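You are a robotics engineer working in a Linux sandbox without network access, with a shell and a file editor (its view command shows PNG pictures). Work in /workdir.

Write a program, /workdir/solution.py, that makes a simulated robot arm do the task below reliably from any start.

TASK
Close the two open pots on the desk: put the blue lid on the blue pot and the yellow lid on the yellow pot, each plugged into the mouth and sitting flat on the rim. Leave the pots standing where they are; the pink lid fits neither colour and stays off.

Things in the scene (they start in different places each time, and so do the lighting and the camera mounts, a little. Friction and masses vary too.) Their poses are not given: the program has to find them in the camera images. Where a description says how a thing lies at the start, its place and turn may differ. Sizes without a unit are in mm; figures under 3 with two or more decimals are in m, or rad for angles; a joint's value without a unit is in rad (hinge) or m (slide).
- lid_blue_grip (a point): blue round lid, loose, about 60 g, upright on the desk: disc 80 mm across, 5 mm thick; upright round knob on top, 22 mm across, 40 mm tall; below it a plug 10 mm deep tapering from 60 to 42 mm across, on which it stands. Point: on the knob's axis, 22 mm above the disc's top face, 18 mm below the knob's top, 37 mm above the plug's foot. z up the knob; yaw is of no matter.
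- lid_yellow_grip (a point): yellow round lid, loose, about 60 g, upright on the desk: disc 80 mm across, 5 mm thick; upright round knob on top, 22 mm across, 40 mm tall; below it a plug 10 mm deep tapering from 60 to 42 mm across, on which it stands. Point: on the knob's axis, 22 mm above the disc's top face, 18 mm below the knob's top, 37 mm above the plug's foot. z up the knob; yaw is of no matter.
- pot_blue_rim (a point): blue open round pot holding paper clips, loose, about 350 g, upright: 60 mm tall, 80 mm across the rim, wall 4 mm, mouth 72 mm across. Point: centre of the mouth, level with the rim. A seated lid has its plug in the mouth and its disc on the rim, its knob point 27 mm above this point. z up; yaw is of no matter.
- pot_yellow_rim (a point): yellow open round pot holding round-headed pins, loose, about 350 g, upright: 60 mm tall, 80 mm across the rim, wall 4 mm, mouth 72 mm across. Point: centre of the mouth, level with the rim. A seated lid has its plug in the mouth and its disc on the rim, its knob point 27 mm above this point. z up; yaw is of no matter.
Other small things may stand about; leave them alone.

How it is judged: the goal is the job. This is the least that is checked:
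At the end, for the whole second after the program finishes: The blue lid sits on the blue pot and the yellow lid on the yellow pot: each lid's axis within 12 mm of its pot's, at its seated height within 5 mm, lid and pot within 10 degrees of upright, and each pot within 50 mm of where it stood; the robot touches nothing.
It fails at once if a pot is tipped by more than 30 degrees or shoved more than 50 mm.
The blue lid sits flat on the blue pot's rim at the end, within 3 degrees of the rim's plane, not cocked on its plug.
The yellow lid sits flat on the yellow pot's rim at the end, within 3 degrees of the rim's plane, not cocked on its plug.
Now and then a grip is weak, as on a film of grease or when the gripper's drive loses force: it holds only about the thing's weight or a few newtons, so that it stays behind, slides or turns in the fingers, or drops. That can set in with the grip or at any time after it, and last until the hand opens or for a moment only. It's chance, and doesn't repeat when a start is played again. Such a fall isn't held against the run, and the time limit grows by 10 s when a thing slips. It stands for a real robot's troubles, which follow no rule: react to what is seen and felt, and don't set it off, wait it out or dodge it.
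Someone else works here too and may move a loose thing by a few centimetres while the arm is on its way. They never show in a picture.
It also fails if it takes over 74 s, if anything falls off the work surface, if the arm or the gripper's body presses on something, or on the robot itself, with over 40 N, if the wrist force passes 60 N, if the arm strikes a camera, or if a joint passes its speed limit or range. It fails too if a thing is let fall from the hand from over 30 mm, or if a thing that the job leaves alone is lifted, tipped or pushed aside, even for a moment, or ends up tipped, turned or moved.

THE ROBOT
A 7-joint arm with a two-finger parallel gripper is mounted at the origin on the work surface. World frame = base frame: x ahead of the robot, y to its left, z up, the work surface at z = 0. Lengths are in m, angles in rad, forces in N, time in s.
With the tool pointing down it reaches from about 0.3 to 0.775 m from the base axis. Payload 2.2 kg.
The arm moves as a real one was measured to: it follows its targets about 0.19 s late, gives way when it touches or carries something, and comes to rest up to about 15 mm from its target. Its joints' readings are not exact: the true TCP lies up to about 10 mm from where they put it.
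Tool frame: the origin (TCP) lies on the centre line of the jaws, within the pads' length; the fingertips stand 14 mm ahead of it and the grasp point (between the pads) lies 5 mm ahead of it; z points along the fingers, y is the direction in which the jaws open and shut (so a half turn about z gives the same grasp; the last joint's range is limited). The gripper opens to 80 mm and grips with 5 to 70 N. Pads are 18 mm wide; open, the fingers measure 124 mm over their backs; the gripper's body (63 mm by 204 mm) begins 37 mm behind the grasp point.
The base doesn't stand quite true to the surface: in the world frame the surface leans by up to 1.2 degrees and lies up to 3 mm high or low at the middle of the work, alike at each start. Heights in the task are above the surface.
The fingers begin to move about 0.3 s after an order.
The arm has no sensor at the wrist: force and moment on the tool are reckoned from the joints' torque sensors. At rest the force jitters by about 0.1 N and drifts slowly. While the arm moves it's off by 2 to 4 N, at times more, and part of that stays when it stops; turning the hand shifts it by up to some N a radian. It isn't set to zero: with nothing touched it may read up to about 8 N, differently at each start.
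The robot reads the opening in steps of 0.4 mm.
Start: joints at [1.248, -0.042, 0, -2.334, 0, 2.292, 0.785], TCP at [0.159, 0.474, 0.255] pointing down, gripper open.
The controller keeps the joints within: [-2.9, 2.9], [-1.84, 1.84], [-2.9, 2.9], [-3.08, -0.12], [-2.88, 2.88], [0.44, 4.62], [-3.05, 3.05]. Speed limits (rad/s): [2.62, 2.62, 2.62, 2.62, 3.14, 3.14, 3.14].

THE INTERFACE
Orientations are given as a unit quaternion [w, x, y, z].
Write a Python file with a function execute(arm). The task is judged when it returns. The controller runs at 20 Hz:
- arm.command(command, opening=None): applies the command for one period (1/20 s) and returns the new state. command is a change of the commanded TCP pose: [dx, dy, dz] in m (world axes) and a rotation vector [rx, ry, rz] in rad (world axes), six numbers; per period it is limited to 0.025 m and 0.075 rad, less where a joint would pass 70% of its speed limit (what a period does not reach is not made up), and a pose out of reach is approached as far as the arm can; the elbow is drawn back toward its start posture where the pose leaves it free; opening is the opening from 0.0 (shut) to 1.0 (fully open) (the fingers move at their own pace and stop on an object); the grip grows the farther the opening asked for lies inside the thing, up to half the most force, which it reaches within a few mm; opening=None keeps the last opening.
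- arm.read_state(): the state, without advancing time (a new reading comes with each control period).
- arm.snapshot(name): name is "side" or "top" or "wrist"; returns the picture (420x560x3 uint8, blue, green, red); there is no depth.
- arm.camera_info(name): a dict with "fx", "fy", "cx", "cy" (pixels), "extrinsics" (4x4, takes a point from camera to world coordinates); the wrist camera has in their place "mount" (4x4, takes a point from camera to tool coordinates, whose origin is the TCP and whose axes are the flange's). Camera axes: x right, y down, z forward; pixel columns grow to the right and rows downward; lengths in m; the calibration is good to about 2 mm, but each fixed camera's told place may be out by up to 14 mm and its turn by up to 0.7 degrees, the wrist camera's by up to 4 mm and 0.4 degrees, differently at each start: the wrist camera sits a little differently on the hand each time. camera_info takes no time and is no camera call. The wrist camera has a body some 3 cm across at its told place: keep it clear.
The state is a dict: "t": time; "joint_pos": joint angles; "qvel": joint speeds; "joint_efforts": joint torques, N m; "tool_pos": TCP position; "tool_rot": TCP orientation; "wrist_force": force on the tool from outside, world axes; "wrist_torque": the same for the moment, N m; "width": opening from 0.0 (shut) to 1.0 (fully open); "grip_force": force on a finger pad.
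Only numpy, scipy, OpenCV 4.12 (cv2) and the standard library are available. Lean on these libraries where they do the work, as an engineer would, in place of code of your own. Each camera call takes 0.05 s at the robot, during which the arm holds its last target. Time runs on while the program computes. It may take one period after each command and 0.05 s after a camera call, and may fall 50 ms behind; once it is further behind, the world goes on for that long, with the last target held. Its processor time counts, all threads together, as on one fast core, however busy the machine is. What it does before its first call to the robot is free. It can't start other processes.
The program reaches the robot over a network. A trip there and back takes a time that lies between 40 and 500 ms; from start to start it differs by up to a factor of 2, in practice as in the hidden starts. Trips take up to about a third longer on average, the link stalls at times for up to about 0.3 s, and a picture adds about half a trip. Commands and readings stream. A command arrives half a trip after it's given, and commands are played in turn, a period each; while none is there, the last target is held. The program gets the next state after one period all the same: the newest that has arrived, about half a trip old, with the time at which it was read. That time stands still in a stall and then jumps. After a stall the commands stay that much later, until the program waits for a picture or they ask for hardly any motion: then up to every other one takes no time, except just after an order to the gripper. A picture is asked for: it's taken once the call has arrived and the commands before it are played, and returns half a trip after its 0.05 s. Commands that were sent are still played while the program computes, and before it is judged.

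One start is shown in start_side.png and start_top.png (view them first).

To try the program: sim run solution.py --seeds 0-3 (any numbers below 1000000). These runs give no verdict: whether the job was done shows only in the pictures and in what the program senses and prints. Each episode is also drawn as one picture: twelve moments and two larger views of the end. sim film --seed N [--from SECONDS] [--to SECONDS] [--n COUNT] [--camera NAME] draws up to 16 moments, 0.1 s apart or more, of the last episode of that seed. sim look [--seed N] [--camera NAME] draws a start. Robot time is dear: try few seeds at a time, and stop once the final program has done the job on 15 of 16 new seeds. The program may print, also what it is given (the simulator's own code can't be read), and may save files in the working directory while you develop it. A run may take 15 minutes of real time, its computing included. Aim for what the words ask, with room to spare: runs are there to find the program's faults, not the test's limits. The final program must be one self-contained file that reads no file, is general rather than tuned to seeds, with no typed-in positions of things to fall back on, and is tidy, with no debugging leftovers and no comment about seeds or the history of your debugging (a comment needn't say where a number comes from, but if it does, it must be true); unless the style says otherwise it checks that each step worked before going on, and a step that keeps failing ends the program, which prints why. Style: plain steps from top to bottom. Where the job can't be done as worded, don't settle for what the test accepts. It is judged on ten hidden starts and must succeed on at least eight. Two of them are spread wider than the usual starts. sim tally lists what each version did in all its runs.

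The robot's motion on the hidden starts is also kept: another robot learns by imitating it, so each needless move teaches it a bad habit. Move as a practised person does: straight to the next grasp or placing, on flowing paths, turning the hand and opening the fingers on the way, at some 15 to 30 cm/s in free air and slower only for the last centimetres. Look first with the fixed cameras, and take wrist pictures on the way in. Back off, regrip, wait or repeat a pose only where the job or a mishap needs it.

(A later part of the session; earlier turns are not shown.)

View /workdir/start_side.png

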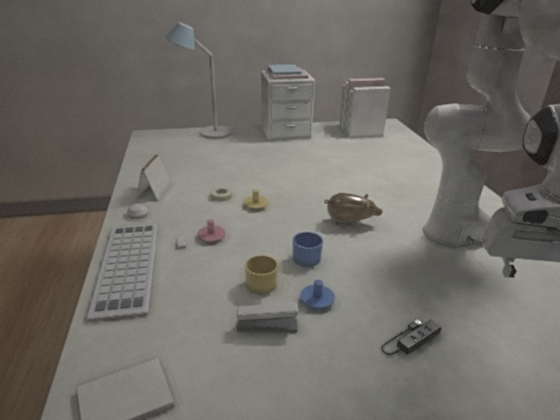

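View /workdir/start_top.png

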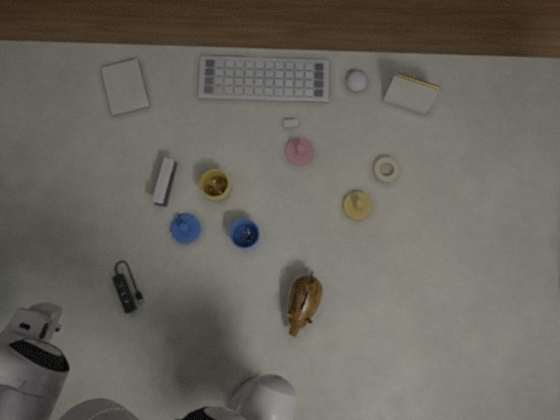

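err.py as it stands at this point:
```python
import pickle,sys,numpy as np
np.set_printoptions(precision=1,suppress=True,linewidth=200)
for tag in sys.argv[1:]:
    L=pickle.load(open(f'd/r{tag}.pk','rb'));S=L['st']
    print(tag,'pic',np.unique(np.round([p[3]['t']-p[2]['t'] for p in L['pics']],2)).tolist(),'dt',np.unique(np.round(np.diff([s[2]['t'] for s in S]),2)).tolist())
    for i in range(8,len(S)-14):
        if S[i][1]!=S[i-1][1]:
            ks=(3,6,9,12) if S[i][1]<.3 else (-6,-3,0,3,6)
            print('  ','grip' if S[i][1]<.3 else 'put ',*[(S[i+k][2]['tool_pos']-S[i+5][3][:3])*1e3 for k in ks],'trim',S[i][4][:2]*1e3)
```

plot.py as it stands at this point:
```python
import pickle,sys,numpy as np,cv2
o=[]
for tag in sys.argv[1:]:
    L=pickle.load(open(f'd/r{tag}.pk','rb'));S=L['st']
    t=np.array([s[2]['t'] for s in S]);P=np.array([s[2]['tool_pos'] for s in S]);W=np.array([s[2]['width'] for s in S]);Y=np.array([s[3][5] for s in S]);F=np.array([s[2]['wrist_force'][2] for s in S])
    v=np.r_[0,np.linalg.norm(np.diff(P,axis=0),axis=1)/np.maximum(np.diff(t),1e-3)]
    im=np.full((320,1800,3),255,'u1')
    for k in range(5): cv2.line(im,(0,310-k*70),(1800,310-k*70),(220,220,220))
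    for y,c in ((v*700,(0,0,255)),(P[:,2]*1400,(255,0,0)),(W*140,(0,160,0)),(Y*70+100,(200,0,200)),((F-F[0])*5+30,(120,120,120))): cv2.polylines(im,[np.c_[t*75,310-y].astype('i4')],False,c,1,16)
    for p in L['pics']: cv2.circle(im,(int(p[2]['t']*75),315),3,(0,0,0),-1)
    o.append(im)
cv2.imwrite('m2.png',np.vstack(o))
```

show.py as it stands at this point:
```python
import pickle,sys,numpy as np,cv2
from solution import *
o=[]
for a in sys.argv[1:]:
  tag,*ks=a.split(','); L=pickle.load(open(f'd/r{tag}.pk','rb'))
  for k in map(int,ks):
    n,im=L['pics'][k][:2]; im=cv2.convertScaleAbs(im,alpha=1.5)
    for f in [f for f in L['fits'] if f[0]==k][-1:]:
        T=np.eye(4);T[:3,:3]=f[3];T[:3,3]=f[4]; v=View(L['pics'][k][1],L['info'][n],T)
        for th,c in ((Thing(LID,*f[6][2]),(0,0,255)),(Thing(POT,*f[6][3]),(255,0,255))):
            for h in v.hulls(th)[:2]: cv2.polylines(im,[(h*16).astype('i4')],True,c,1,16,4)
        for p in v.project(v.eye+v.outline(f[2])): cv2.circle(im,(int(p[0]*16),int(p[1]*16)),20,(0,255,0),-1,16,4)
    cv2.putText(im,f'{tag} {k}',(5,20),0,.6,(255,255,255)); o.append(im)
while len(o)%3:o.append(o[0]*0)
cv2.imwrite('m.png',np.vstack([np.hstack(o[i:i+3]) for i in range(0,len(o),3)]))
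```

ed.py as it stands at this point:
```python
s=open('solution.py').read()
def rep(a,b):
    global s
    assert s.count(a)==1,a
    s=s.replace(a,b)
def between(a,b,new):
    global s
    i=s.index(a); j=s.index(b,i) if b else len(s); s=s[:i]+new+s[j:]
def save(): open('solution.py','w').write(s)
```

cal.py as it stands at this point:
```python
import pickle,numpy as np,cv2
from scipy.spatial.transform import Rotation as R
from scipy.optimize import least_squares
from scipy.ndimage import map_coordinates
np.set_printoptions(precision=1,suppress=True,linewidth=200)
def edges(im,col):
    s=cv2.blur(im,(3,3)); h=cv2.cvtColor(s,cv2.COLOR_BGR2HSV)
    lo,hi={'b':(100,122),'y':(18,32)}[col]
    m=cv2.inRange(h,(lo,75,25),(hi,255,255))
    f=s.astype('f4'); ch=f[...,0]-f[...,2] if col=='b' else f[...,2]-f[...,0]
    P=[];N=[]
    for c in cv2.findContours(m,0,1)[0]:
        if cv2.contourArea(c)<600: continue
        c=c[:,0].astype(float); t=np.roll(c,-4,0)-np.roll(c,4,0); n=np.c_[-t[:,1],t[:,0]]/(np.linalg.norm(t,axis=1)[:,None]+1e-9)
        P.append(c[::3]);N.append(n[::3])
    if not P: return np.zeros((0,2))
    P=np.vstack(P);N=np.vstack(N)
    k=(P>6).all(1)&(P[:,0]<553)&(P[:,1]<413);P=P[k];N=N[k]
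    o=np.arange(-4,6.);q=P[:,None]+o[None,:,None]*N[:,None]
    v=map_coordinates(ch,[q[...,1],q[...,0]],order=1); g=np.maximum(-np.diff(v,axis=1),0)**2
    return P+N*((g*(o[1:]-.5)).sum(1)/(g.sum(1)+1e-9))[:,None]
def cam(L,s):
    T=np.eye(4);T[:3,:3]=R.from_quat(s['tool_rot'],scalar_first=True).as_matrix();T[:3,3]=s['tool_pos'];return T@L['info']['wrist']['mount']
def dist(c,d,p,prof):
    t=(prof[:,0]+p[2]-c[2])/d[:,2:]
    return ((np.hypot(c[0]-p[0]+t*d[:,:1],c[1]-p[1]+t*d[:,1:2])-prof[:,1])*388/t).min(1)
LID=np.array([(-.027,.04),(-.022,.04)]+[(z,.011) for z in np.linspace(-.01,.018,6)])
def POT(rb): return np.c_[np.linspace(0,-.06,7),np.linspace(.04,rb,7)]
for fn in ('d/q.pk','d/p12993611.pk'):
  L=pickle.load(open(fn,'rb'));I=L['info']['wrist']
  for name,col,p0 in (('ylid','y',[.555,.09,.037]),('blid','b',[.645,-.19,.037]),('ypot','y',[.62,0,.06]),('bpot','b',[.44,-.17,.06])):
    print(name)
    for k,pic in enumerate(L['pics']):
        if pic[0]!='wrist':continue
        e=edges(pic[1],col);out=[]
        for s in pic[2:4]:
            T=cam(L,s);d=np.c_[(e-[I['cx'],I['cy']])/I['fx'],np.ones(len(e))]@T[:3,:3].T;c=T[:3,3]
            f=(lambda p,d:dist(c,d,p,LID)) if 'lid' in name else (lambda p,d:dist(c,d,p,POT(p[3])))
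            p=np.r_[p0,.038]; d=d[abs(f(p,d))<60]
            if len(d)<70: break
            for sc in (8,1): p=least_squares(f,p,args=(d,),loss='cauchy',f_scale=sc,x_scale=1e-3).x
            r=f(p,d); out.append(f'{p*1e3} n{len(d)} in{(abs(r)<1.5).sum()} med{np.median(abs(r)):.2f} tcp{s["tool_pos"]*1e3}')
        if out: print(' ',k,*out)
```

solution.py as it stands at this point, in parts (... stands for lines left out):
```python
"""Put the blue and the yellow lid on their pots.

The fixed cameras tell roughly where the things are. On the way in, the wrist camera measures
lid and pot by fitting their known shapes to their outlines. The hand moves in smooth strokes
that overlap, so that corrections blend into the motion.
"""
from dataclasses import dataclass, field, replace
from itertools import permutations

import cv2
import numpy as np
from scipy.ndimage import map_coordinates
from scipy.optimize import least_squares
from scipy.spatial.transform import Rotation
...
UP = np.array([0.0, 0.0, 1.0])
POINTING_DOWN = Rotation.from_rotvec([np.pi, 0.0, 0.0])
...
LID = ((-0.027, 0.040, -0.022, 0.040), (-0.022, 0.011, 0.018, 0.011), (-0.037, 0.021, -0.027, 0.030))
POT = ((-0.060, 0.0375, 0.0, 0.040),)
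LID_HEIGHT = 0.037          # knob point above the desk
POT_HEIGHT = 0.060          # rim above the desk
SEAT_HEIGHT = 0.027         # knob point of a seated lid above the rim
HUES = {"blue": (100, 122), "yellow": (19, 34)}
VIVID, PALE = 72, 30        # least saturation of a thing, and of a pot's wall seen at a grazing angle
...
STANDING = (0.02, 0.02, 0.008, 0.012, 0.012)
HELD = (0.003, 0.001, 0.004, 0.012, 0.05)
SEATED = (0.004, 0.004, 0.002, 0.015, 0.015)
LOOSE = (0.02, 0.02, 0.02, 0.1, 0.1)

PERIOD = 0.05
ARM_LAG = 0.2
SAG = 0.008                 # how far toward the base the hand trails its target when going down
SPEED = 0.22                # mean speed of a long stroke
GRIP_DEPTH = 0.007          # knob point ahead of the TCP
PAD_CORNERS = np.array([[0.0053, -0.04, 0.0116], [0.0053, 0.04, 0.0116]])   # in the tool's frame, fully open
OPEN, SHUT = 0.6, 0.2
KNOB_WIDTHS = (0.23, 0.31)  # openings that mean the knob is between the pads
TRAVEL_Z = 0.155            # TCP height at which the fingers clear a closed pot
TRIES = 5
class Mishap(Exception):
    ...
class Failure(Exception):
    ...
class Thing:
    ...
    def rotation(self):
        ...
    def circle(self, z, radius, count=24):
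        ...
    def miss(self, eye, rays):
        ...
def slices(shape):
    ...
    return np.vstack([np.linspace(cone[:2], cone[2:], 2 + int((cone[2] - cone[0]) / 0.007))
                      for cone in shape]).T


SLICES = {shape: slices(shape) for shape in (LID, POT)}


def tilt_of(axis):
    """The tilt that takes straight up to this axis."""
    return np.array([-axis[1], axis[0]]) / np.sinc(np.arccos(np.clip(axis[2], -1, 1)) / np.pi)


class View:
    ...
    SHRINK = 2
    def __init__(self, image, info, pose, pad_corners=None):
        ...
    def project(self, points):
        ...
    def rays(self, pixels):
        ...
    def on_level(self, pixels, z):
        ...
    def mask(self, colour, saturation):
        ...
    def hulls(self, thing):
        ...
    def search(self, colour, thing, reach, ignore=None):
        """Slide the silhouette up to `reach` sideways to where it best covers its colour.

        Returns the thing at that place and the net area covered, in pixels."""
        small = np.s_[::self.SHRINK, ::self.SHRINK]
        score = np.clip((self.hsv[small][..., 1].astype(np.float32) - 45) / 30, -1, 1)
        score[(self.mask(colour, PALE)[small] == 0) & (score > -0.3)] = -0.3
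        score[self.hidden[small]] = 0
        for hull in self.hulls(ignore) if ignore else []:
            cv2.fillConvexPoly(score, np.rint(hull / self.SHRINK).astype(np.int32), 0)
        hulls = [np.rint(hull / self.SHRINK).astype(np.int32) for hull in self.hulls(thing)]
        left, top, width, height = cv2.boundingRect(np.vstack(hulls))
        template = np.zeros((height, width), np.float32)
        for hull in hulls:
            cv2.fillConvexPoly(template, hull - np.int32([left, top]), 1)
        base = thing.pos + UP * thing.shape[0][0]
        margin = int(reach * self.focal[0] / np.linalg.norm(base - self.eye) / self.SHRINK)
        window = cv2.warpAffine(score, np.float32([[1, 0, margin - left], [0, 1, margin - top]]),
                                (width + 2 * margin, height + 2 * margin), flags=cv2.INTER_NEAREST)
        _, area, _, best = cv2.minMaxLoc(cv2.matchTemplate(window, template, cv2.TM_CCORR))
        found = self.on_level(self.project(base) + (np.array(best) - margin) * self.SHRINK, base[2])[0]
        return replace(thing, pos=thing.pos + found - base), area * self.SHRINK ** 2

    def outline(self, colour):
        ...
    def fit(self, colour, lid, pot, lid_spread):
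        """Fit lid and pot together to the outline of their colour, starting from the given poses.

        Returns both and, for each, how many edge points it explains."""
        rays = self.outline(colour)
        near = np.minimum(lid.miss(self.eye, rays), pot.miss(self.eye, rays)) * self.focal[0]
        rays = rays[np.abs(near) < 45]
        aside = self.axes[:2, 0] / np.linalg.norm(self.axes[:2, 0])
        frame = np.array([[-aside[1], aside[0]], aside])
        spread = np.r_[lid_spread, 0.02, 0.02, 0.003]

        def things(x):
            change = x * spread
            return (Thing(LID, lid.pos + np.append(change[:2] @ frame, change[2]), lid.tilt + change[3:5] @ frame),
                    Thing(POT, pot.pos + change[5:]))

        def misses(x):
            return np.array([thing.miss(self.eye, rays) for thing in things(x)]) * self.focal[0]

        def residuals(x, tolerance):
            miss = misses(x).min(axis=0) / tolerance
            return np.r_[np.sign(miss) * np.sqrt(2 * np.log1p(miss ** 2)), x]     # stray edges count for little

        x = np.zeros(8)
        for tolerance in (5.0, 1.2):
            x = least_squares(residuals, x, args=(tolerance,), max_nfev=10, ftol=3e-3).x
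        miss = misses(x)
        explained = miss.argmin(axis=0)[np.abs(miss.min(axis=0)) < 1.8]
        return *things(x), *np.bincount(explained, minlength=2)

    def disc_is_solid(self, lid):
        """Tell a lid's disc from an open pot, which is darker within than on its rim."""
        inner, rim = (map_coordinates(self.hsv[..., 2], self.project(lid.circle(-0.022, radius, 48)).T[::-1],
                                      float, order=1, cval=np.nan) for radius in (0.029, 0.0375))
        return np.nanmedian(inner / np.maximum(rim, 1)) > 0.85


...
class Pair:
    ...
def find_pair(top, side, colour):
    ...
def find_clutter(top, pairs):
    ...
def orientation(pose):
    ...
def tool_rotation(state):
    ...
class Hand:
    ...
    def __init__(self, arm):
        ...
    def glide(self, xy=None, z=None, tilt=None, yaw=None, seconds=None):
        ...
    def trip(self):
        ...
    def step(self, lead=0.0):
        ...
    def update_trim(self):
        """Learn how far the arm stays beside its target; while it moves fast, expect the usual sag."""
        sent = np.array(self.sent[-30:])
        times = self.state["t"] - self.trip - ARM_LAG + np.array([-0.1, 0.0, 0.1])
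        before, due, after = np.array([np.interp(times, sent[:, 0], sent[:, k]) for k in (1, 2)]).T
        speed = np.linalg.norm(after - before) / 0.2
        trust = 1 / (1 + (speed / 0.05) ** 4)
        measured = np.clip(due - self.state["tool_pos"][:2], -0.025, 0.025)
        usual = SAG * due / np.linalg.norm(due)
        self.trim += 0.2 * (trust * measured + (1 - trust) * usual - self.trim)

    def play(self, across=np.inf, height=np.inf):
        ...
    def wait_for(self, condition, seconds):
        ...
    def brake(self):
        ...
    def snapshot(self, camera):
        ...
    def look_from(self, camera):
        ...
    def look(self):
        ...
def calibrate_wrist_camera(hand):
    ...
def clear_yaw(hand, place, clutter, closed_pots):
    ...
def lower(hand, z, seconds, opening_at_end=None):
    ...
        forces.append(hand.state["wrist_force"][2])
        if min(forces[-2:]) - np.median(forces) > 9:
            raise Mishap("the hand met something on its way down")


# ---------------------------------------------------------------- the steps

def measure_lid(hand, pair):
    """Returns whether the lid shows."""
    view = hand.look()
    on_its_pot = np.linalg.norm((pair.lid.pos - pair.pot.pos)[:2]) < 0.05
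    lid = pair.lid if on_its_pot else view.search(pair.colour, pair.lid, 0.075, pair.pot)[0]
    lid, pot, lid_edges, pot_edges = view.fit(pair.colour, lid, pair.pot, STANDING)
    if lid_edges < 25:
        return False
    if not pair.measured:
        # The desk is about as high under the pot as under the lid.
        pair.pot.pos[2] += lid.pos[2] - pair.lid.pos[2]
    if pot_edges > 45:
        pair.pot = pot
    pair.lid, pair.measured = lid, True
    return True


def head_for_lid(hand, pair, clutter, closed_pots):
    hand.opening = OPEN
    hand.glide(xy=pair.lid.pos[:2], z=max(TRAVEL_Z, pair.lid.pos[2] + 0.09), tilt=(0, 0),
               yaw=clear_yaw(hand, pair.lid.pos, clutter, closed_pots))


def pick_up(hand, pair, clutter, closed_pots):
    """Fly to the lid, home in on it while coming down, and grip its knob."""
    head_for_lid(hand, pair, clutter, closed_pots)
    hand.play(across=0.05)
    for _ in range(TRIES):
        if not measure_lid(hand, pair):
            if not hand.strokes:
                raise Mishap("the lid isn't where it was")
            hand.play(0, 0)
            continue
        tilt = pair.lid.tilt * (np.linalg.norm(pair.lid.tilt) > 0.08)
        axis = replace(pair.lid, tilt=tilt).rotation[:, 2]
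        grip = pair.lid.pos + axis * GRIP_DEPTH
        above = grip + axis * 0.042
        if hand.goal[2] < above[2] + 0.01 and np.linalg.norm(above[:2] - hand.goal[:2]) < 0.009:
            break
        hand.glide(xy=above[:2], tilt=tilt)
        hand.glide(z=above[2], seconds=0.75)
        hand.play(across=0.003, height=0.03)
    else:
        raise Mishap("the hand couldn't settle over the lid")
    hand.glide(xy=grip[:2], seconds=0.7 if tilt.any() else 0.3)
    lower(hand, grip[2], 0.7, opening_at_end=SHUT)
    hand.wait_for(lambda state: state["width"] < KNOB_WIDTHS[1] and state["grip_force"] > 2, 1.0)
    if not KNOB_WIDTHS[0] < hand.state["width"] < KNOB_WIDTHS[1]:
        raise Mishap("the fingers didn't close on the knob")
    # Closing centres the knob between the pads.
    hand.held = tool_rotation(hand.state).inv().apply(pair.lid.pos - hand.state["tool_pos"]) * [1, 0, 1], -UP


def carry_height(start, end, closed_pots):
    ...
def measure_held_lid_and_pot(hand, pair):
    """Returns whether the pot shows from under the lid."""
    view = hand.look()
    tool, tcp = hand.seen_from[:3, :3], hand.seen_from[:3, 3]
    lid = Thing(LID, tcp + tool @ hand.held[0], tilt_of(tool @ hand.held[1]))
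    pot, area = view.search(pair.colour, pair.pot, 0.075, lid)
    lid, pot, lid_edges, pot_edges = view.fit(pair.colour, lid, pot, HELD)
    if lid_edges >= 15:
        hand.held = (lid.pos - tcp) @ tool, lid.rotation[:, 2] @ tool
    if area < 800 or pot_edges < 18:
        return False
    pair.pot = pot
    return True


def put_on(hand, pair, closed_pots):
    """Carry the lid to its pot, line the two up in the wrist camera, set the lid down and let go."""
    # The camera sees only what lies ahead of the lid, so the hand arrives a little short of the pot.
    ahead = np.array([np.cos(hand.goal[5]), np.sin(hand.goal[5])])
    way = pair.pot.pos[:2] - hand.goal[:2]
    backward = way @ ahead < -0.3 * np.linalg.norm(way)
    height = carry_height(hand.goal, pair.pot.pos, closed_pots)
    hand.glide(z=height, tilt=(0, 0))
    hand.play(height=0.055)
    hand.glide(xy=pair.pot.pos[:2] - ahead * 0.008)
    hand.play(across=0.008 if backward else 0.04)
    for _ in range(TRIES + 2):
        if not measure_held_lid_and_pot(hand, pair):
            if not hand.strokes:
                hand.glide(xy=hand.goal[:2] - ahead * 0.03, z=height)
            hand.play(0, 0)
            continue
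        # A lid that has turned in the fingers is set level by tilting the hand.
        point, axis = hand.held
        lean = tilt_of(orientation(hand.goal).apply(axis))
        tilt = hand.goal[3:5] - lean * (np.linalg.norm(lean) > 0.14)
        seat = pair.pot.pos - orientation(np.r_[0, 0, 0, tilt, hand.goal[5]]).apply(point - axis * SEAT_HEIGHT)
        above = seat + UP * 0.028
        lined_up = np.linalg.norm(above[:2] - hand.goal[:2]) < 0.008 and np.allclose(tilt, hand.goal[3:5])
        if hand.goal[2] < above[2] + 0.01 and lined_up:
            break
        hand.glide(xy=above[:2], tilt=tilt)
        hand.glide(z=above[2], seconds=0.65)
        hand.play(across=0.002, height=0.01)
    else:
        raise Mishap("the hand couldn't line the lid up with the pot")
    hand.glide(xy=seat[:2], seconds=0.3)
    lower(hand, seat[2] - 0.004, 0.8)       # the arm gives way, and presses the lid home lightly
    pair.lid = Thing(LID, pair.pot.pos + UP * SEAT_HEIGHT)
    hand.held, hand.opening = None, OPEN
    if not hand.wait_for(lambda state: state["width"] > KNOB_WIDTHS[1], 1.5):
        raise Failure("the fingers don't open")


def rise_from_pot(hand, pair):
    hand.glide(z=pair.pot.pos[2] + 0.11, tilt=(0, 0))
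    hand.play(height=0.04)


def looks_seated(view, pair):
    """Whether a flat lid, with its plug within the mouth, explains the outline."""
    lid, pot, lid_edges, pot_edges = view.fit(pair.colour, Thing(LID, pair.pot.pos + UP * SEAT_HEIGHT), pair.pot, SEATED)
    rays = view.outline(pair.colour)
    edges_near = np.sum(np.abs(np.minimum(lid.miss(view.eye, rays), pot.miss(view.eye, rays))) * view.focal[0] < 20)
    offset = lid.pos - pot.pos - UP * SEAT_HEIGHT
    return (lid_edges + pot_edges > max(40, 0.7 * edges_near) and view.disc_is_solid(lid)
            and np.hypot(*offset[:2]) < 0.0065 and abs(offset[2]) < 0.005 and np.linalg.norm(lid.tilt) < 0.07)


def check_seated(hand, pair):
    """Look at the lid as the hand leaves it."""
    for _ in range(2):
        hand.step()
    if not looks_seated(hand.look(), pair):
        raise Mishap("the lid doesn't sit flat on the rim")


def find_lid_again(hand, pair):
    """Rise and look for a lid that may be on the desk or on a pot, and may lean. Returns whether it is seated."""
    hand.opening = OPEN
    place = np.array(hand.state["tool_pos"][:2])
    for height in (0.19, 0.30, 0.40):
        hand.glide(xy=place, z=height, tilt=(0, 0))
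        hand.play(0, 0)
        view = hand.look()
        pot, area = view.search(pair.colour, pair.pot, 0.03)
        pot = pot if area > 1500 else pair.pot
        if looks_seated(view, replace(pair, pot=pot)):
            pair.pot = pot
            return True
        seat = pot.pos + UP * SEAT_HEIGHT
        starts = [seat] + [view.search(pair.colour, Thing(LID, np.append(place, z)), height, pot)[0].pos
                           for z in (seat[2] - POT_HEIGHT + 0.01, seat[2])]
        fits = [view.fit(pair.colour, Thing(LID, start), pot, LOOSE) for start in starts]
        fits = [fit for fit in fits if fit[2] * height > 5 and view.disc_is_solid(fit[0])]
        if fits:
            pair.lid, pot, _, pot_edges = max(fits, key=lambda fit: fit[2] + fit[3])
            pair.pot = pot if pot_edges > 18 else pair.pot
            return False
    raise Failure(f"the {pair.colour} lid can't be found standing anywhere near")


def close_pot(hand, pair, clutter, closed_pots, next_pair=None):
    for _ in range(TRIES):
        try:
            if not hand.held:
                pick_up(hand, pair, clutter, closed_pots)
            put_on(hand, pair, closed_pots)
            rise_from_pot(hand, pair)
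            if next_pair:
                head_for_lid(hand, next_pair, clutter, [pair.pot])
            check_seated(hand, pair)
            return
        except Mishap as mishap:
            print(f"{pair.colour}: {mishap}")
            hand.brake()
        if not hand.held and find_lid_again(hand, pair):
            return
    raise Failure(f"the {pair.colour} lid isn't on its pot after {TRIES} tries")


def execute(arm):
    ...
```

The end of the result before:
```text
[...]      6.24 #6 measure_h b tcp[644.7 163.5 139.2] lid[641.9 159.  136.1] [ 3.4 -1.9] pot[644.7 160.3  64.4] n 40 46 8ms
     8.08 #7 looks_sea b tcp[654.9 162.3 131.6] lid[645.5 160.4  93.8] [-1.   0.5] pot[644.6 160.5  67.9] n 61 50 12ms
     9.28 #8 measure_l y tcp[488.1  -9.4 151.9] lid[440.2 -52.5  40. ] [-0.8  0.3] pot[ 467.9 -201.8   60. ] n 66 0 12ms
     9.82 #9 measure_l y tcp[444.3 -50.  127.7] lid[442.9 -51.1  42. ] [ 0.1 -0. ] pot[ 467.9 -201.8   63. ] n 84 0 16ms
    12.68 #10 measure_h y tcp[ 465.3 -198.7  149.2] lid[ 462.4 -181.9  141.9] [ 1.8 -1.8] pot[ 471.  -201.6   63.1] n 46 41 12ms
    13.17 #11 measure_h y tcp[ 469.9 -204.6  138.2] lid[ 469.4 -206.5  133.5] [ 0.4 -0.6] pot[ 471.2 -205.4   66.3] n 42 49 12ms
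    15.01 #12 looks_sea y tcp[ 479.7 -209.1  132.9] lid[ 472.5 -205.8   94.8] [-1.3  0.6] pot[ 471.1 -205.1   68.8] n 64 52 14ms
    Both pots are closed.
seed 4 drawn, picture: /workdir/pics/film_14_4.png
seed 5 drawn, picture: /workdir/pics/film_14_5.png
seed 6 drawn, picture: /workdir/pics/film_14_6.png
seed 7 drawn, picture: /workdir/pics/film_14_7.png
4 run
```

```bash
cd /workdir; python3 err.py 02260 23647 01950 84279; python3 plot.py 02260 23647 01950 84279;python3 show.py 02260,10,15 23647,7,12 01950,7,13 84279,7,12 02260,4; python3 -c "
import pickle,numpy as np
np.set_printoptions(precision=1,suppress=True,linewidth=200)
for tag,a,b in (('02260',5.6,7),):
  for c,o,s,p,tr in pickle.load(open(f'd/r{tag}.pk','rb'))['st']:
    if a<s['t']<b: print(round(s['t'],2),o,p[:3]*1e3,s['tool_pos']*1e3,round(s['width'],3),s['grip_force'],s['wrist_force'])
"; sim film --seed 4 --from 5.8 --to 6.9 --n 12 --camera wrist
```

View /workdir/m2.png

View /workdir/m.png

```text
02260 pic [0.14, 0.18, 0.19, 0.2] dt [0.04, 0.05, 0.06, 0.23, 0.24, 0.25, 0.58]
   grip [ 1.   1.7 14.6] [0.2 0.4 4.4] [ 0.6 -0.4  0.7] [ 1.5 -1.6 -0.1] trim [ 6.3 -7.4]
   put  [  -2.5  -14.7 -122.6] [   2.4  -16.  -102.2] [  5.2 -13.3 -74.2] [  2.7  -6.4 -44.8] [ -0.7   5.2 -23.2] trim [-3.5 -0.1]
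   grip [-1.2  1.5 15.4] [-0.6  0.7  5.1] [ 0.4 -0.3  0.8] [ 1.8 -1.1  1.3] trim [ 6.3 -6.7]
   put  [ 2.3  0.1 24.1] [ 1.8  0.1 15.4] [1.1 0.3 6.9] [1.9 0.8 5.1] [2.1 0.9 5. ] trim [5.5 2. ]
   grip [ 0.6  1.9 15.1] [0.4 1.1 3.6] [0.9 0.2 0.2] [ 2.1 -0.3  1. ] trim [ 9.4 -2. ]
   put  [ 2.1  1.9 22.1] [ 0.3  0.1 13.5] [ 0.6 -0.4  7. ] [ 0.7 -0.4  7. ] [ 0.7 -0.4  7. ] trim [6.6 0.1]
23647 pic [0.12, 0.14, 0.15] dt [0.05, 0.19, 0.2]
   grip [-0.3  1.7  9.7] [0.1 0.9 1.9] [1.  0.8 0.5] [1.9 1.2 1. ] trim [8.5 2.9]
   put  [-2.5  2.  22.9] [-2.7  0.7 13.4] [-3.1 -0.2  4.8] [-2.  -0.2  4.8] [-1.9 -0.2  4.8] trim [ 4.9 -2.2]
   grip [1.2 1.3 9.2] [0.8 0.2 1.6] [ 1.2 -0.6  0.4] [ 2.1 -0.9  1. ] trim [ 8.6 -6.2]
   put  [ 1.7  0.3 23. ] [ 0.3  0.7 14.6] [-0.5  0.7  6.6] [0.4 0.3 5.3] [0.4 0.3 5.3] trim [ 2.3 -1.2]
01950 pic [0.15, 0.2, 0.32] dt [0.0, 0.05, 0.2, 0.25, 0.57]
   grip [-0.6  3.3 13.9] [-0.7  2.3  2.9] [ 0.2  1.2 -0.6] [1.7 0.7 0.4] trim [8.8 2.9]
   put  [-0.4  2.3 26.5] [-0.8  1.5 17.9] [-1.5  0.9  8.5] [-1.   0.6  4.4] [-1.   0.6  4.4] trim [ 3.1 -3. ]
   grip [ 0.7  2.3 14. ] [0.  1.7 3.3] [ 0.3  0.5 -0.1] [ 1.4 -0.4  0.9] trim [ 8.3 -4.3]
   put  [ 2.6  0.9 31.1] [ 2.3  1.9 21.5] [ 2.1  1.9 15.9] [1.9 1.5 8.6] [2.9 1.8 7.4] trim [4.9 3.3]
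84279 pic [0.11, 0.13, 0.14, 0.21] dt [0.01, 0.05, 0.09, 0.19, 0.26]
   grip [-0.5  1.3 10. ] [0.2 0.5 2.1] [1.  0.7 0.7] [1.7 1.4 1.2] trim [7.2 5.2]
   put  [-1.1  0.6 22. ] [-1.3 -0.2 13.5] [-1.  -0.2  5.2] [0.8 0.6 5.5] [1.1 0.6 5.5] trim [8.7 0.4]
   grip [-2.4  0.7 10.8] [-0.9 -0.1  3.7] [ 0.8 -0.5  1.9] [ 1.8 -0.4  2.3] trim [ 6.2 -2.4]
   put  [-0.6  1.5 20.6] [-0.4  0.2 12.8] [-0.1 -0.3  5.5] [ 1.4 -0.5  4.1] [ 1.6 -0.5  4.1] trim [ 7.8 -5. ]
5.62 0.2 [ 439.8 -321.5   49.1] [ 440.2 -320.6   56.3] 0.601 0.0 [-2.9  0.6 -1.9]
5.67 0.2 [ 439.8 -321.5   49.1] [ 440.1 -321.    53.5] 0.601 0.0 [-2.8 -0.1 -0.5]
5.72 0.2 [ 439.8 -321.5   49.1] [ 440.1 -321.3   51.8] 0.601 0.0 [-2.3  0.5 -0.8]
5.78 0.2 [ 439.8 -321.5   49.1] [ 440.3 -321.7   50.3] 0.566 0.0 [-3.2  0.4 -1.7]
5.82 0.2 [ 439.8 -321.5   49.1] [ 440.5 -321.9   49.8] 0.522 0.0 [-3.   0.2 -1.1]
5.87 0.2 [ 439.8 -321.5   49.1] [ 440.8 -322.3   49.5] 0.465 0.0 [-1.7 -0.2 -1. ]
5.92 0.2 [ 439.8 -321.5   49.1] [ 441.1 -322.7   49.2] 0.395 0.0 [-3.3  0.  -0.6]
5.97 0.2 [ 439.8 -321.5   49.1] [ 441.3 -323.1   49. ] 0.342 0.0 [-2.9 -0.4 -0.7]
6.02 0.2 [ 439.8 -321.5   49.1] [ 441.5 -323.4   48.7] 0.281 0.4292338527739048 [-2.9  0.7 -0.2]
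6.08 0.2 [ 439.8 -321.5   49.1] [ 441.9 -323.9   48.6] 0.263 34.97352583799511 [-2.3 -0.1  0.9]
6.12 0.2 [ 439.8 -321.5   50.2] [ 442.3 -324.3   48.6] 0.263 34.972484707832336 [-2.6  0.1  1. ]
6.17 0.2 [ 439.8 -321.5   53.6] [ 442.7 -324.7   48.6] 0.263 34.97163379797712 [-2.4 -0.2  1.2]
6.22 0.2 [ 439.8 -321.5   58.7] [ 442.9 -324.9   48.6] 0.267 19.669958353042603 [-1.6 -0.6  0.1]
6.28 0.2 [ 439.8 -321.5   65.3] [ 442.9 -325.    48.2] 0.272 4.298949167132378 [-1.8 -1.1 -0.1]
6.33 0.2 [ 439.8 -321.5   73.2] [ 442.9 -324.9   47.7] 0.272 3.1456714868545532 [-2.2 -2.1  0.2]
6.37 0.2 [ 439.8 -321.5   82. ] [ 442.8 -324.9   47.6] 0.272 3.0349621921777725 [-2.9 -2.1  0.3]
6.42 0.2 [ 439.8 -321.5   91.4] [ 443.  -325.3   48.3] 0.272 3.0157755687832832 [-3.2 -1.5 -0.8]
6.47 0.2 [ 439.8 -321.5  101.1] [ 443.5 -325.9   49.9] 0.272 3.014119528234005 [-3.  -0.1 -2.8]
6.52 0.2 [ 439.9 -320.9  110.8] [ 444.6 -327.    53.2] 0.272 3.0141033232212067 [-3.1 -0.4 -0.9]
6.57 0.2 [ 439.9 -319.4  120.2] [ 446.1 -328.1   58.1] 0.272 3.014030121266842 [-2.6  0.8 -0.5]
6.62 0.2 [ 440. -317.  129.] [ 447.9 -328.5   65.6] 0.272 3.013189919292927 [-2.1 -2.3 -2.3]
6.67 0.2 [ 440.2 -313.5  136.8] [ 449.4 -328.3   73.6] 0.267 3.0070168152451515 [-0.2 -0.3 -3.1]
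6.72 0.2 [ 440.3 -309.2  143.5] [ 450.8 -327.7   82.8] 0.237 0.0 [-1.7 -0.8 -1.8]
6.77 0.2 [ 440.5 -304.1  148.6] [ 451.6 -327.    91.1] 0.215 0.0 [-1.7 -0.2 -1.8]
6.82 0.6 [ 441.  -299.5  153.5] [ 452.3 -325.6  101.6] 0.206 0.0 [-0.6  0.6 -0.9]
6.88 0.6 [ 441.9 -297.6  158.8] [ 452.1 -323.4  113.7] 0.202 0.0 [-1.5 -2.3 -1.6]
6.92 0.6 [ 442.9 -299.2  163.2] [ 451.1 -321.1  123.5] 0.202 0.0 [-2.9 -1.4 -0.3]
6.97 0.6 [ 444.2 -303.2  167. ] [ 449.8 -318.7  131. ] 0.202 0.0 [-1.7 -2.1 -2.4]
picture: /workdir/pics/part_1_4.png
```

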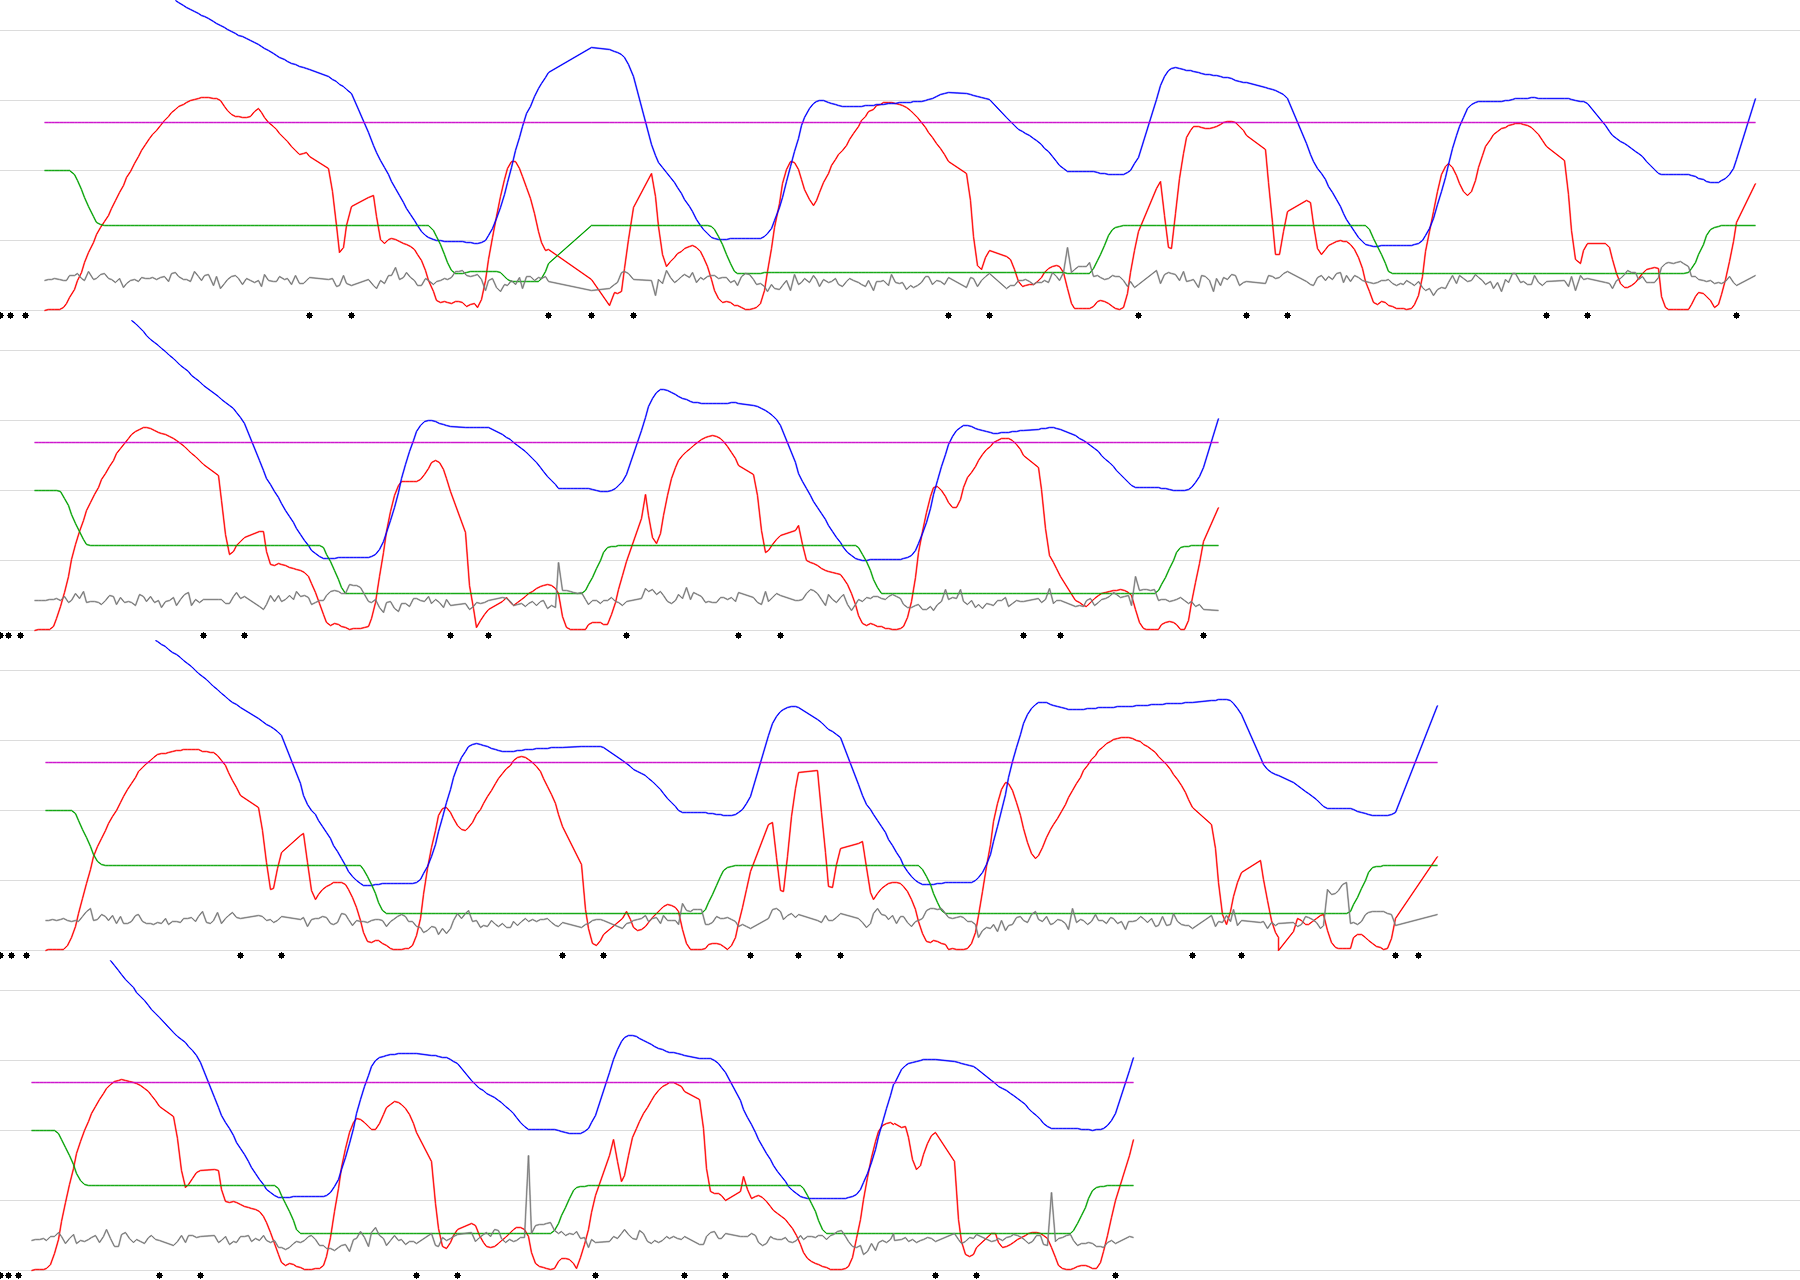

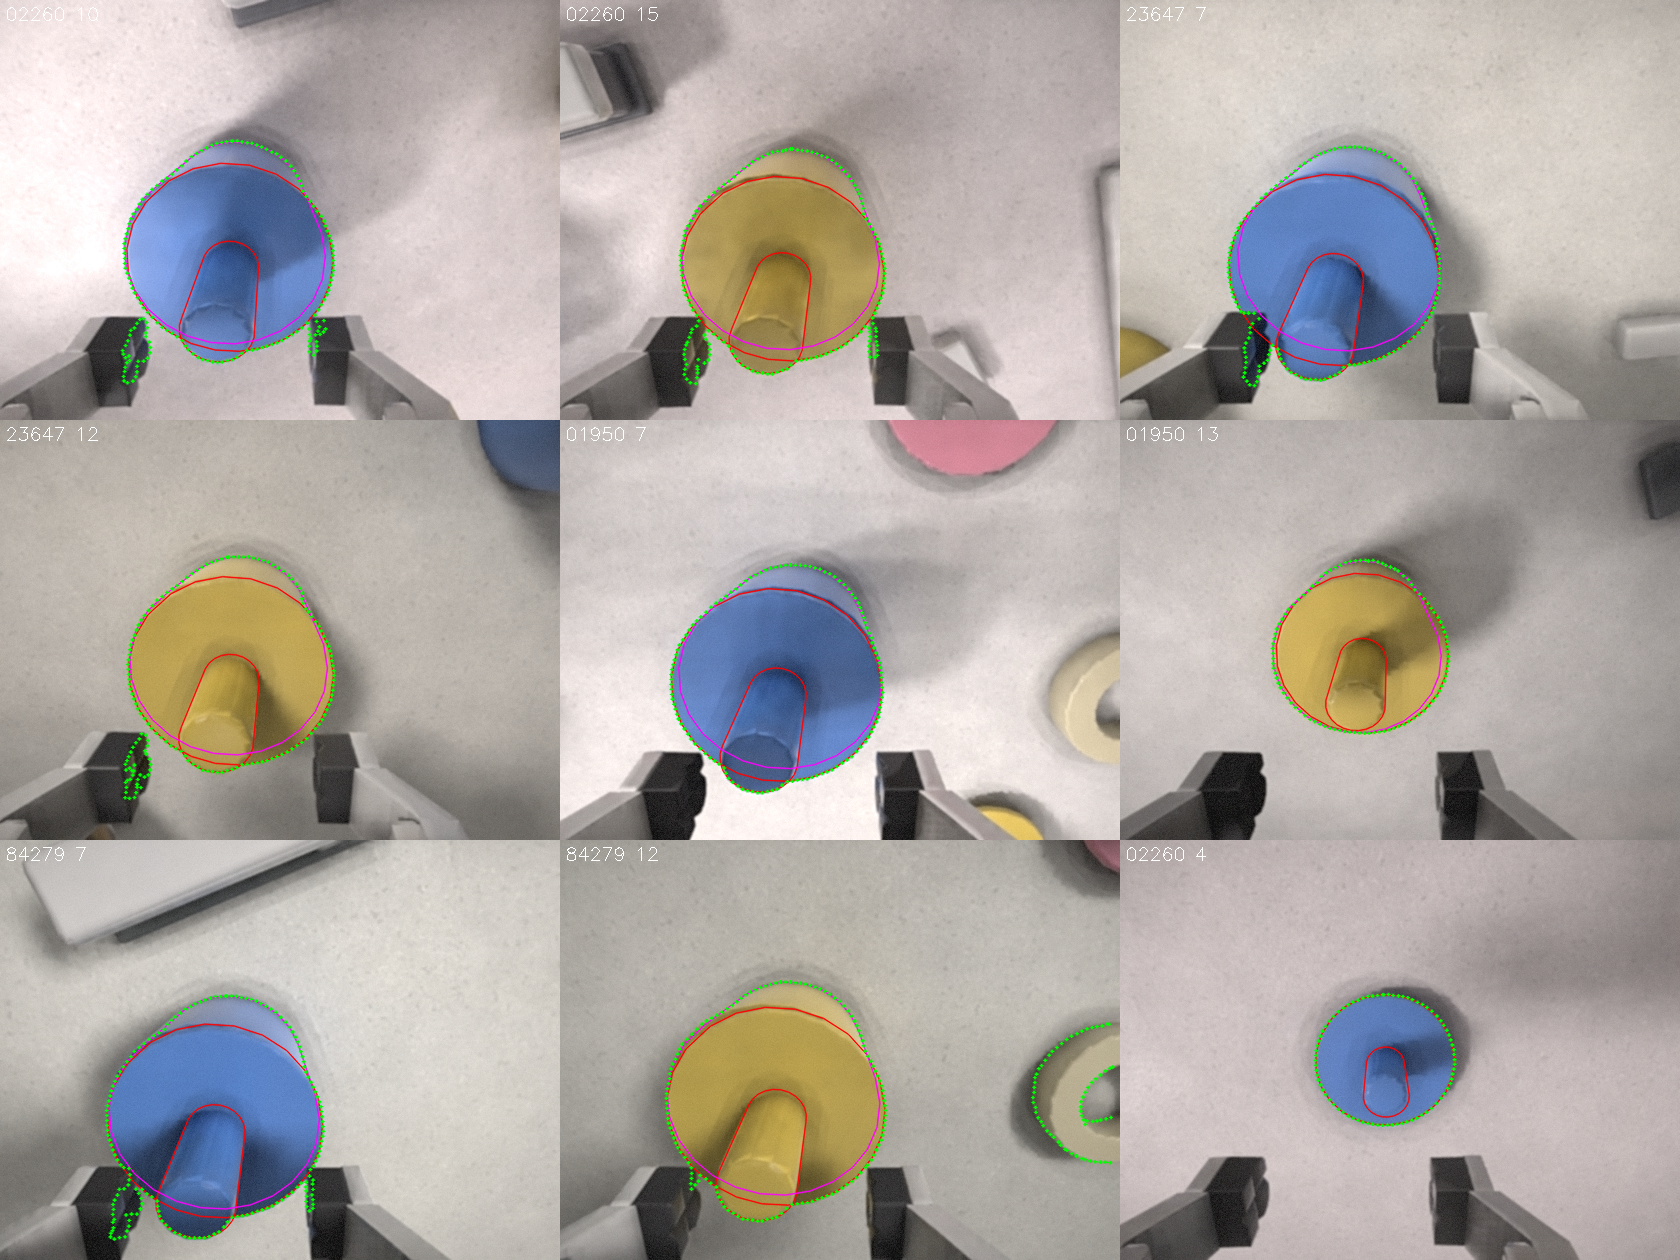

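```bash
cd /workdir; python3 - <<'E'
from ed import *
rep("SAG = 0.008                 # how far toward the base the hand trails its target when going down\n",
    "SAG_DOWN, SAG_UP = 0.008, -0.004    # how far toward the base the hand trails its target, going down and up\n")
rep('''        trust = 1 / (1 + (speed / 0.05) ** 4)
''','''        rising = self.goal[2] - self.pose[2] > 0.02
        trust = 0 if rising else 1 / (1 + (speed / 0.05) ** 4)
''')
rep("usual = SAG * due","usual = (SAG_UP if rising else SAG_DOWN) * due")
rep("while it moves fast, expect","while it rises or moves fast, expect")
rep("seat[2] - 0.004, 0.8)","seat[2] - 0.003, 0.9)")
rep("from dataclasses","from collections import namedtuple\nfrom dataclasses")
rep("def tilt_of(",'''# Fitted poses, the number of edge points each explains, and their share of all edge points near the two.
Fit = namedtuple("Fit", "lid pot lid_edges pot_edges agreement")


def tilt_of(''')
rep('''starting from the given poses.

        Returns both and, for each, how many edge points it explains."""''','''starting from the given poses."""''')
between("        explained = miss.argmin","    def disc_is",'''        distance = np.abs(miss.min(axis=0))
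        edges = np.bincount(miss.argmin(axis=0)[distance < 1.8], minlength=2)
        return Fit(*things(x), *edges, edges.sum() / max(np.sum(distance < 20), 1))

''')
rep('''        small = np.s_''','''        base = thing.pos + UP * thing.shape[0][0]
        if np.any(np.abs(self.project(base) - self.centre) > self.focal):
            return thing, 0.0
        small = np.s_''')
rep('''        base = thing.pos + UP * thing.shape[0][0]
        margin''','''        margin''')
between("    lid, pot, lid_edges, pot_edges = view.fit(pair.colour, lid, pair.pot, STANDING)","def head_for",'''    fit = view.fit(pair.colour, lid, pair.pot, STANDING)
    if fit.lid_edges < 25:
        return False
    if not pair.measured:
        # The desk is about as high under the pot as under the lid.
        pair.pot.pos[2] += fit.lid.pos[2] - pair.lid.pos[2]
    if fit.pot_edges > 45:
        pair.pot = fit.pot
    pair.lid, pair.measured = fit.lid, True
    return True


''')
between("    pot, area = view.search(pair.colour, pair.pot, 0.075, lid)","def put_on",'''    for _ in range(3):      # more than once only if the lid has slid in the fingers
        pot, area = view.search(pair.colour, pair.pot, 0.075, lid)
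        fit = view.fit(pair.colour, lid, pot, HELD)
        slid, lid = np.linalg.norm(fit.lid.pos - lid.pos), fit.lid
        if slid < 0.004:
            break
    if fit.lid_edges < 15:
        return False
    hand.held = (lid.pos - tcp) @ tool, lid.rotation[:, 2] @ tool
    if area < 800 or fit.pot_edges < 18:
        return False
    pair.pot = fit.pot
    return True


''')
rep('"""Returns whether the pot shows from under the lid."""','"""Returns whether both show; the lid may hide the pot."""')
between("    lid, pot, lid_edges, pot_edges = view.fit(pair.colour, Thing(LID, pair.pot.pos","def check_seated",'''    fit = view.fit(pair.colour, Thing(LID, pair.pot.pos + UP * SEAT_HEIGHT), pair.pot, SEATED)
    offset = fit.lid.pos - fit.pot.pos - UP * SEAT_HEIGHT
    return (fit.lid_edges > 20 and fit.agreement > 0.7 and view.disc_is_solid(fit.lid)
            and np.hypot(*offset[:2]) < 0.0065 and abs(offset[2]) < 0.005 and np.linalg.norm(fit.lid.tilt) < 0.07)


''')
between("        pot, area = view.search(pair.colour, pair.pot, 0.03)","    raise Failure(f\"the {pair.colour} lid can't",'''        pot, area = view.search(pair.colour, pair.pot, 0.03)
        pot = pot if area > 1500 else pair.pot
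        seat = pot.pos + UP * SEAT_HEIGHT
        starts = [seat] + [view.search(pair.colour, Thing(LID, np.append(place, z)), height, pot)[0].pos
                           for z in (seat[2] - POT_HEIGHT + 0.01, seat[2])]
        fits = [view.fit(pair.colour, Thing(LID, start), pot, LOOSE) for start in starts]
        fits = [fit for fit in fits if fit.lid_edges * height > 5 and fit.agreement > 0.6
                and view.disc_is_solid(fit.lid)]
        if fits:
            fit = max(fits, key=lambda fit: fit.lid_edges + fit.pot_edges)
            pair.lid, pair.pot = fit.lid, fit.pot if fit.pot_edges > 18 else pair.pot
            return np.linalg.norm(pair.lid.pos - seat) < 0.03 and looks_seated(view, pair)
''')
save()
E
cat > t3.py <<'E'
import pickle,glob,time
from solution import *
np.set_printoptions(precision=1,suppress=True,linewidth=200)
rng=np.random.default_rng(0)
def ratio(v,lid):
    o=[map_coordinates(v.hsv[..., 2], v.project(lid.circle(-0.022, r, 48)).T[::-1], float, order=1, cval=np.nan) for r in (0.029, 0.0375,0.02)]
    return np.round([np.nanmedian(o[0]/o[1]),np.nanpercentile(o[0]/o[1],30)],2).tolist()
class A:
    def read_state(s): return s.s
    def camera_info(s,n): return L['info'][n]
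    def snapshot(s,n): s.s=s.b; return s.im
def setp(k):
    n,a.im,a.s,a.b,_=L['pics'][k]; h.state=a.s; h.trips=[]
res={};op=[];cl=[]
for fn in glob.glob('d/r*.pk'):
  L=pickle.load(open(fn,'rb')); a=A(); a.s=L['pics'][0][2]; h=Hand(a); setp(2); calibrate_wrist_camera(h)
  for f in L['fits']:
    k=f[0]; lid,pot=Thing(LID,*f[6][2]),Thing(POT,*f[6][3]); setp(k); v=h.look(); tool,tcp=h.seen_from[:3,:3],h.seen_from[:3,3]
    if f[1].startswith('measure_h'):
        held=(lid.pos-tcp)@tool,lid.rotation[:,2]@tool
        for name,dz,pitch,d in (('move',0,0,.045),('slide10',.01,0,.01),('slide22',.022,0,.01),('pitch',0,.3,.01),('all',.012,-.2,.035)):
          for _ in range(2):
            an=rng.uniform(0,7); setp(k); h.held=(held[0]-[0,0,dz],Rotation.from_rotvec([0,pitch,0]).apply(held[1]))
            p=Pair(f[2],lid,Thing(POT,pot.pos+[d*np.cos(an),d*np.sin(an),0])); ok=measure_held_lid_and_pot(h,p)
            e=(p.pot.pos-pot.pos)-tool@((h.held[0]-h.held[1]*.027)-(held[0]-held[1]*.027))
            res.setdefault(name,[]).append([ok,np.hypot(*e[:2])*1e3*ok,abs(e[2])*1e3*ok,57*np.linalg.norm(h.held[1]-held[1])*ok])
    if f[1]=='measure_lid':
        an=rng.uniform(0,7); setp(k); p=Pair(f[2],Thing(LID,lid.pos+[.055*np.cos(an),.055*np.sin(an),0]),pot,True); ok=measure_lid(h,p); e=p.lid.pos-lid.pos
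        res.setdefault('lid',[]).append([ok,np.hypot(*e[:2])*1e3*ok,abs(e[2])*1e3*ok,0])
        ft=v.fit(f[2],lid,pot,STANDING); cl.append(ratio(v,lid))
        if ft.pot_edges>35: op.append((ratio(v,Thing(LID,pot.pos+UP*.027)),bool(looks_seated(v,Pair(f[2],lid,pot)))))
    if f[1] in('check_seated','looks_seated'):
        ft=v.fit(f[2],Thing(LID,pot.pos+UP*.027),pot,SEATED); print(fn,k,looks_seated(v,Pair(f[2],lid,pot)),round(ft.agreement,2),ft.lid_edges,(ft.lid.pos-ft.pot.pos)*1e3,ratio(v,ft.lid))
for k,r in res.items(): r=np.array(r,float); print(k,len(r),'ok',r[:,0].sum(),'p50',np.median(r[:,1:],0),'p90',np.percentile(r[:,1:],90,0),'max',r[:,1:].max(0))
print('open',op); print('lid',np.min(cl,0).tolist())
for fn in ('d/q.pk','d/p12993611.pk'):
  L=pickle.load(open(fn,'rb')); a=A(); a.s=L['pics'][0][2]; h=Hand(a)
  for k in range(len(L['pics'])):
    if L['pics'][k][0]!='wrist':continue
    setp(k); v=h.look()
    for c,p in (('yellow',[.603,.006,.066]),('blue',[.418,-.172,.067])):
        ft=v.fit(c,Thing(LID,np.array([0,0,0.])),Thing(POT,np.array(p)),STANDING)
        if ft.pot_edges>35: print(c,ratio(v,Thing(LID,ft.pot.pos+UP*.027)),looks_seated(v,Pair(c,0,ft.pot)),end='; ')
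E
python3 t3.py 2>&1 | grep -v -i warn
```

```text
  return np.round([np.nanmedian(o[0]/o[1]),np.nanpercentile(o[0]/o[1],30)],2).tolist()
  return _nanquantile_unchecked(
d/r02260.pk 5 False 0.0 0 [ 0.  0. 27.] [nan, nan]
d/r02260.pk 10 True 1.0 57 [ 2.5 -0.3 26.5] [1.0, 0.98]
d/r02260.pk 15 True 0.99 58 [ 0.8 -1.6 26.8] [0.98, 0.97]
d/r04650.pk 7 True 1.0 63 [ 1.   1.3 26.2] [1.0, 0.99]
d/r04650.pk 12 True 1.0 73 [-0.3  0.8 29.4] [1.0, 0.99]
d/r12753.pk 7 True 0.99 61 [ 1.2 -2.6 27.4] [1.0, 0.99]
d/r12753.pk 12 True 1.0 65 [ 1.4  0.5 26.6] [1.0, 1.0]
d/r01950.pk 7 True 0.99 69 [-0.4  0.4 27.9] [0.98, 0.97]
d/r01950.pk 13 True 1.0 38 [ 3.2  1.1 25.7] [1.0, 0.99]
d/r32886.pk 7 True 0.98 55 [ 3.  -2.9 25.9] [1.0, 0.99]
d/r32886.pk 13 True 1.0 60 [ 0.4 -0.7 25.2] [1.01, 1.0]
d/r43623.pk 7 True 1.0 62 [ 1.6 -0.2 26.7] [1.01, 1.0]
d/r43623.pk 12 True 1.0 64 [ 1.4 -0.8 28.3] [1.01, 1.0]
d/r84279.pk 7 True 0.97 59 [ 0.8 -0.1 25.6] [1.0, 1.0]
d/r84279.pk 12 True 0.97 64 [ 1.4 -0.7 25.9] [1.0, 0.99]
d/r23647.pk 7 True 0.94 54 [-1.3 -0.4 28.6] [1.0, 1.0]
d/r23647.pk 12 True 0.98 67 [ 1.4 -0.2 28. ] [1.0, 0.99]
lid 34 ok 34.0 p50 [0.1 0.1 0. ] p90 [0.2 0.2 0. ] max [0.3 0.3 0. ]
move 64 ok 64.0 p50 [0.  0.1 0.4] p90 [0.1 0.4 0.9] max [0.5 0.6 1.2]
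slide10 64 ok 64.0 p50 [0.  0.1 0.5] p90 [0.1 0.4 1.7] max [1.5 2.4 2.3]
slide22 64 ok 64.0 p50 [0.  0.2 0.6] p90 [0.1 0.5 1.8] max [2.3 4.  3.3]
pitch 64 ok 64.0 p50 [0.3 0.2 3.6] p90 [0.6 0.6 6.4] max [2.5 3.8 9.3]
all 64 ok 64.0 p50 [0.1 0.2 1.6] p90 [0.2 0.5 4.6] max [0.3 0.7 6.3]
open [([0.93, 0.91], False), ([0.85, 0.82], False), ([0.82, 0.76], False)]
lid [0.97, 0.96]
yellow [0.78, 0.61] False; yellow [0.74, 0.64] False; yellow [0.63, 0.6] False; yellow [0.6, 0.56] False; yellow [0.6, 0.56] False; yellow [0.58, 0.53] False; yellow [0.53, 0.48] False; yellow [0.53, 0.51] False; yellow [nan, nan] False; yellow [0.62, 0.6] False; yellow [0.63, 0.55] False; blue [0.66, 0.6] False; blue [0.84, 0.7] False; Traceback (most recent call last):
  File "/workdir/t3.py", line 40, in <module>
    setp(k); v=h.look()
    ~~~~^^^
  File "/workdir/t3.py", line 13, in setp
    n,a.im,a.s,a.b,_=L['pics'][k]; h.state=a.s; h.trips=[]
    ^^^^^^^^^^^^^^^^
ValueError: not enough values to unpack (expected 5, got 4)
```

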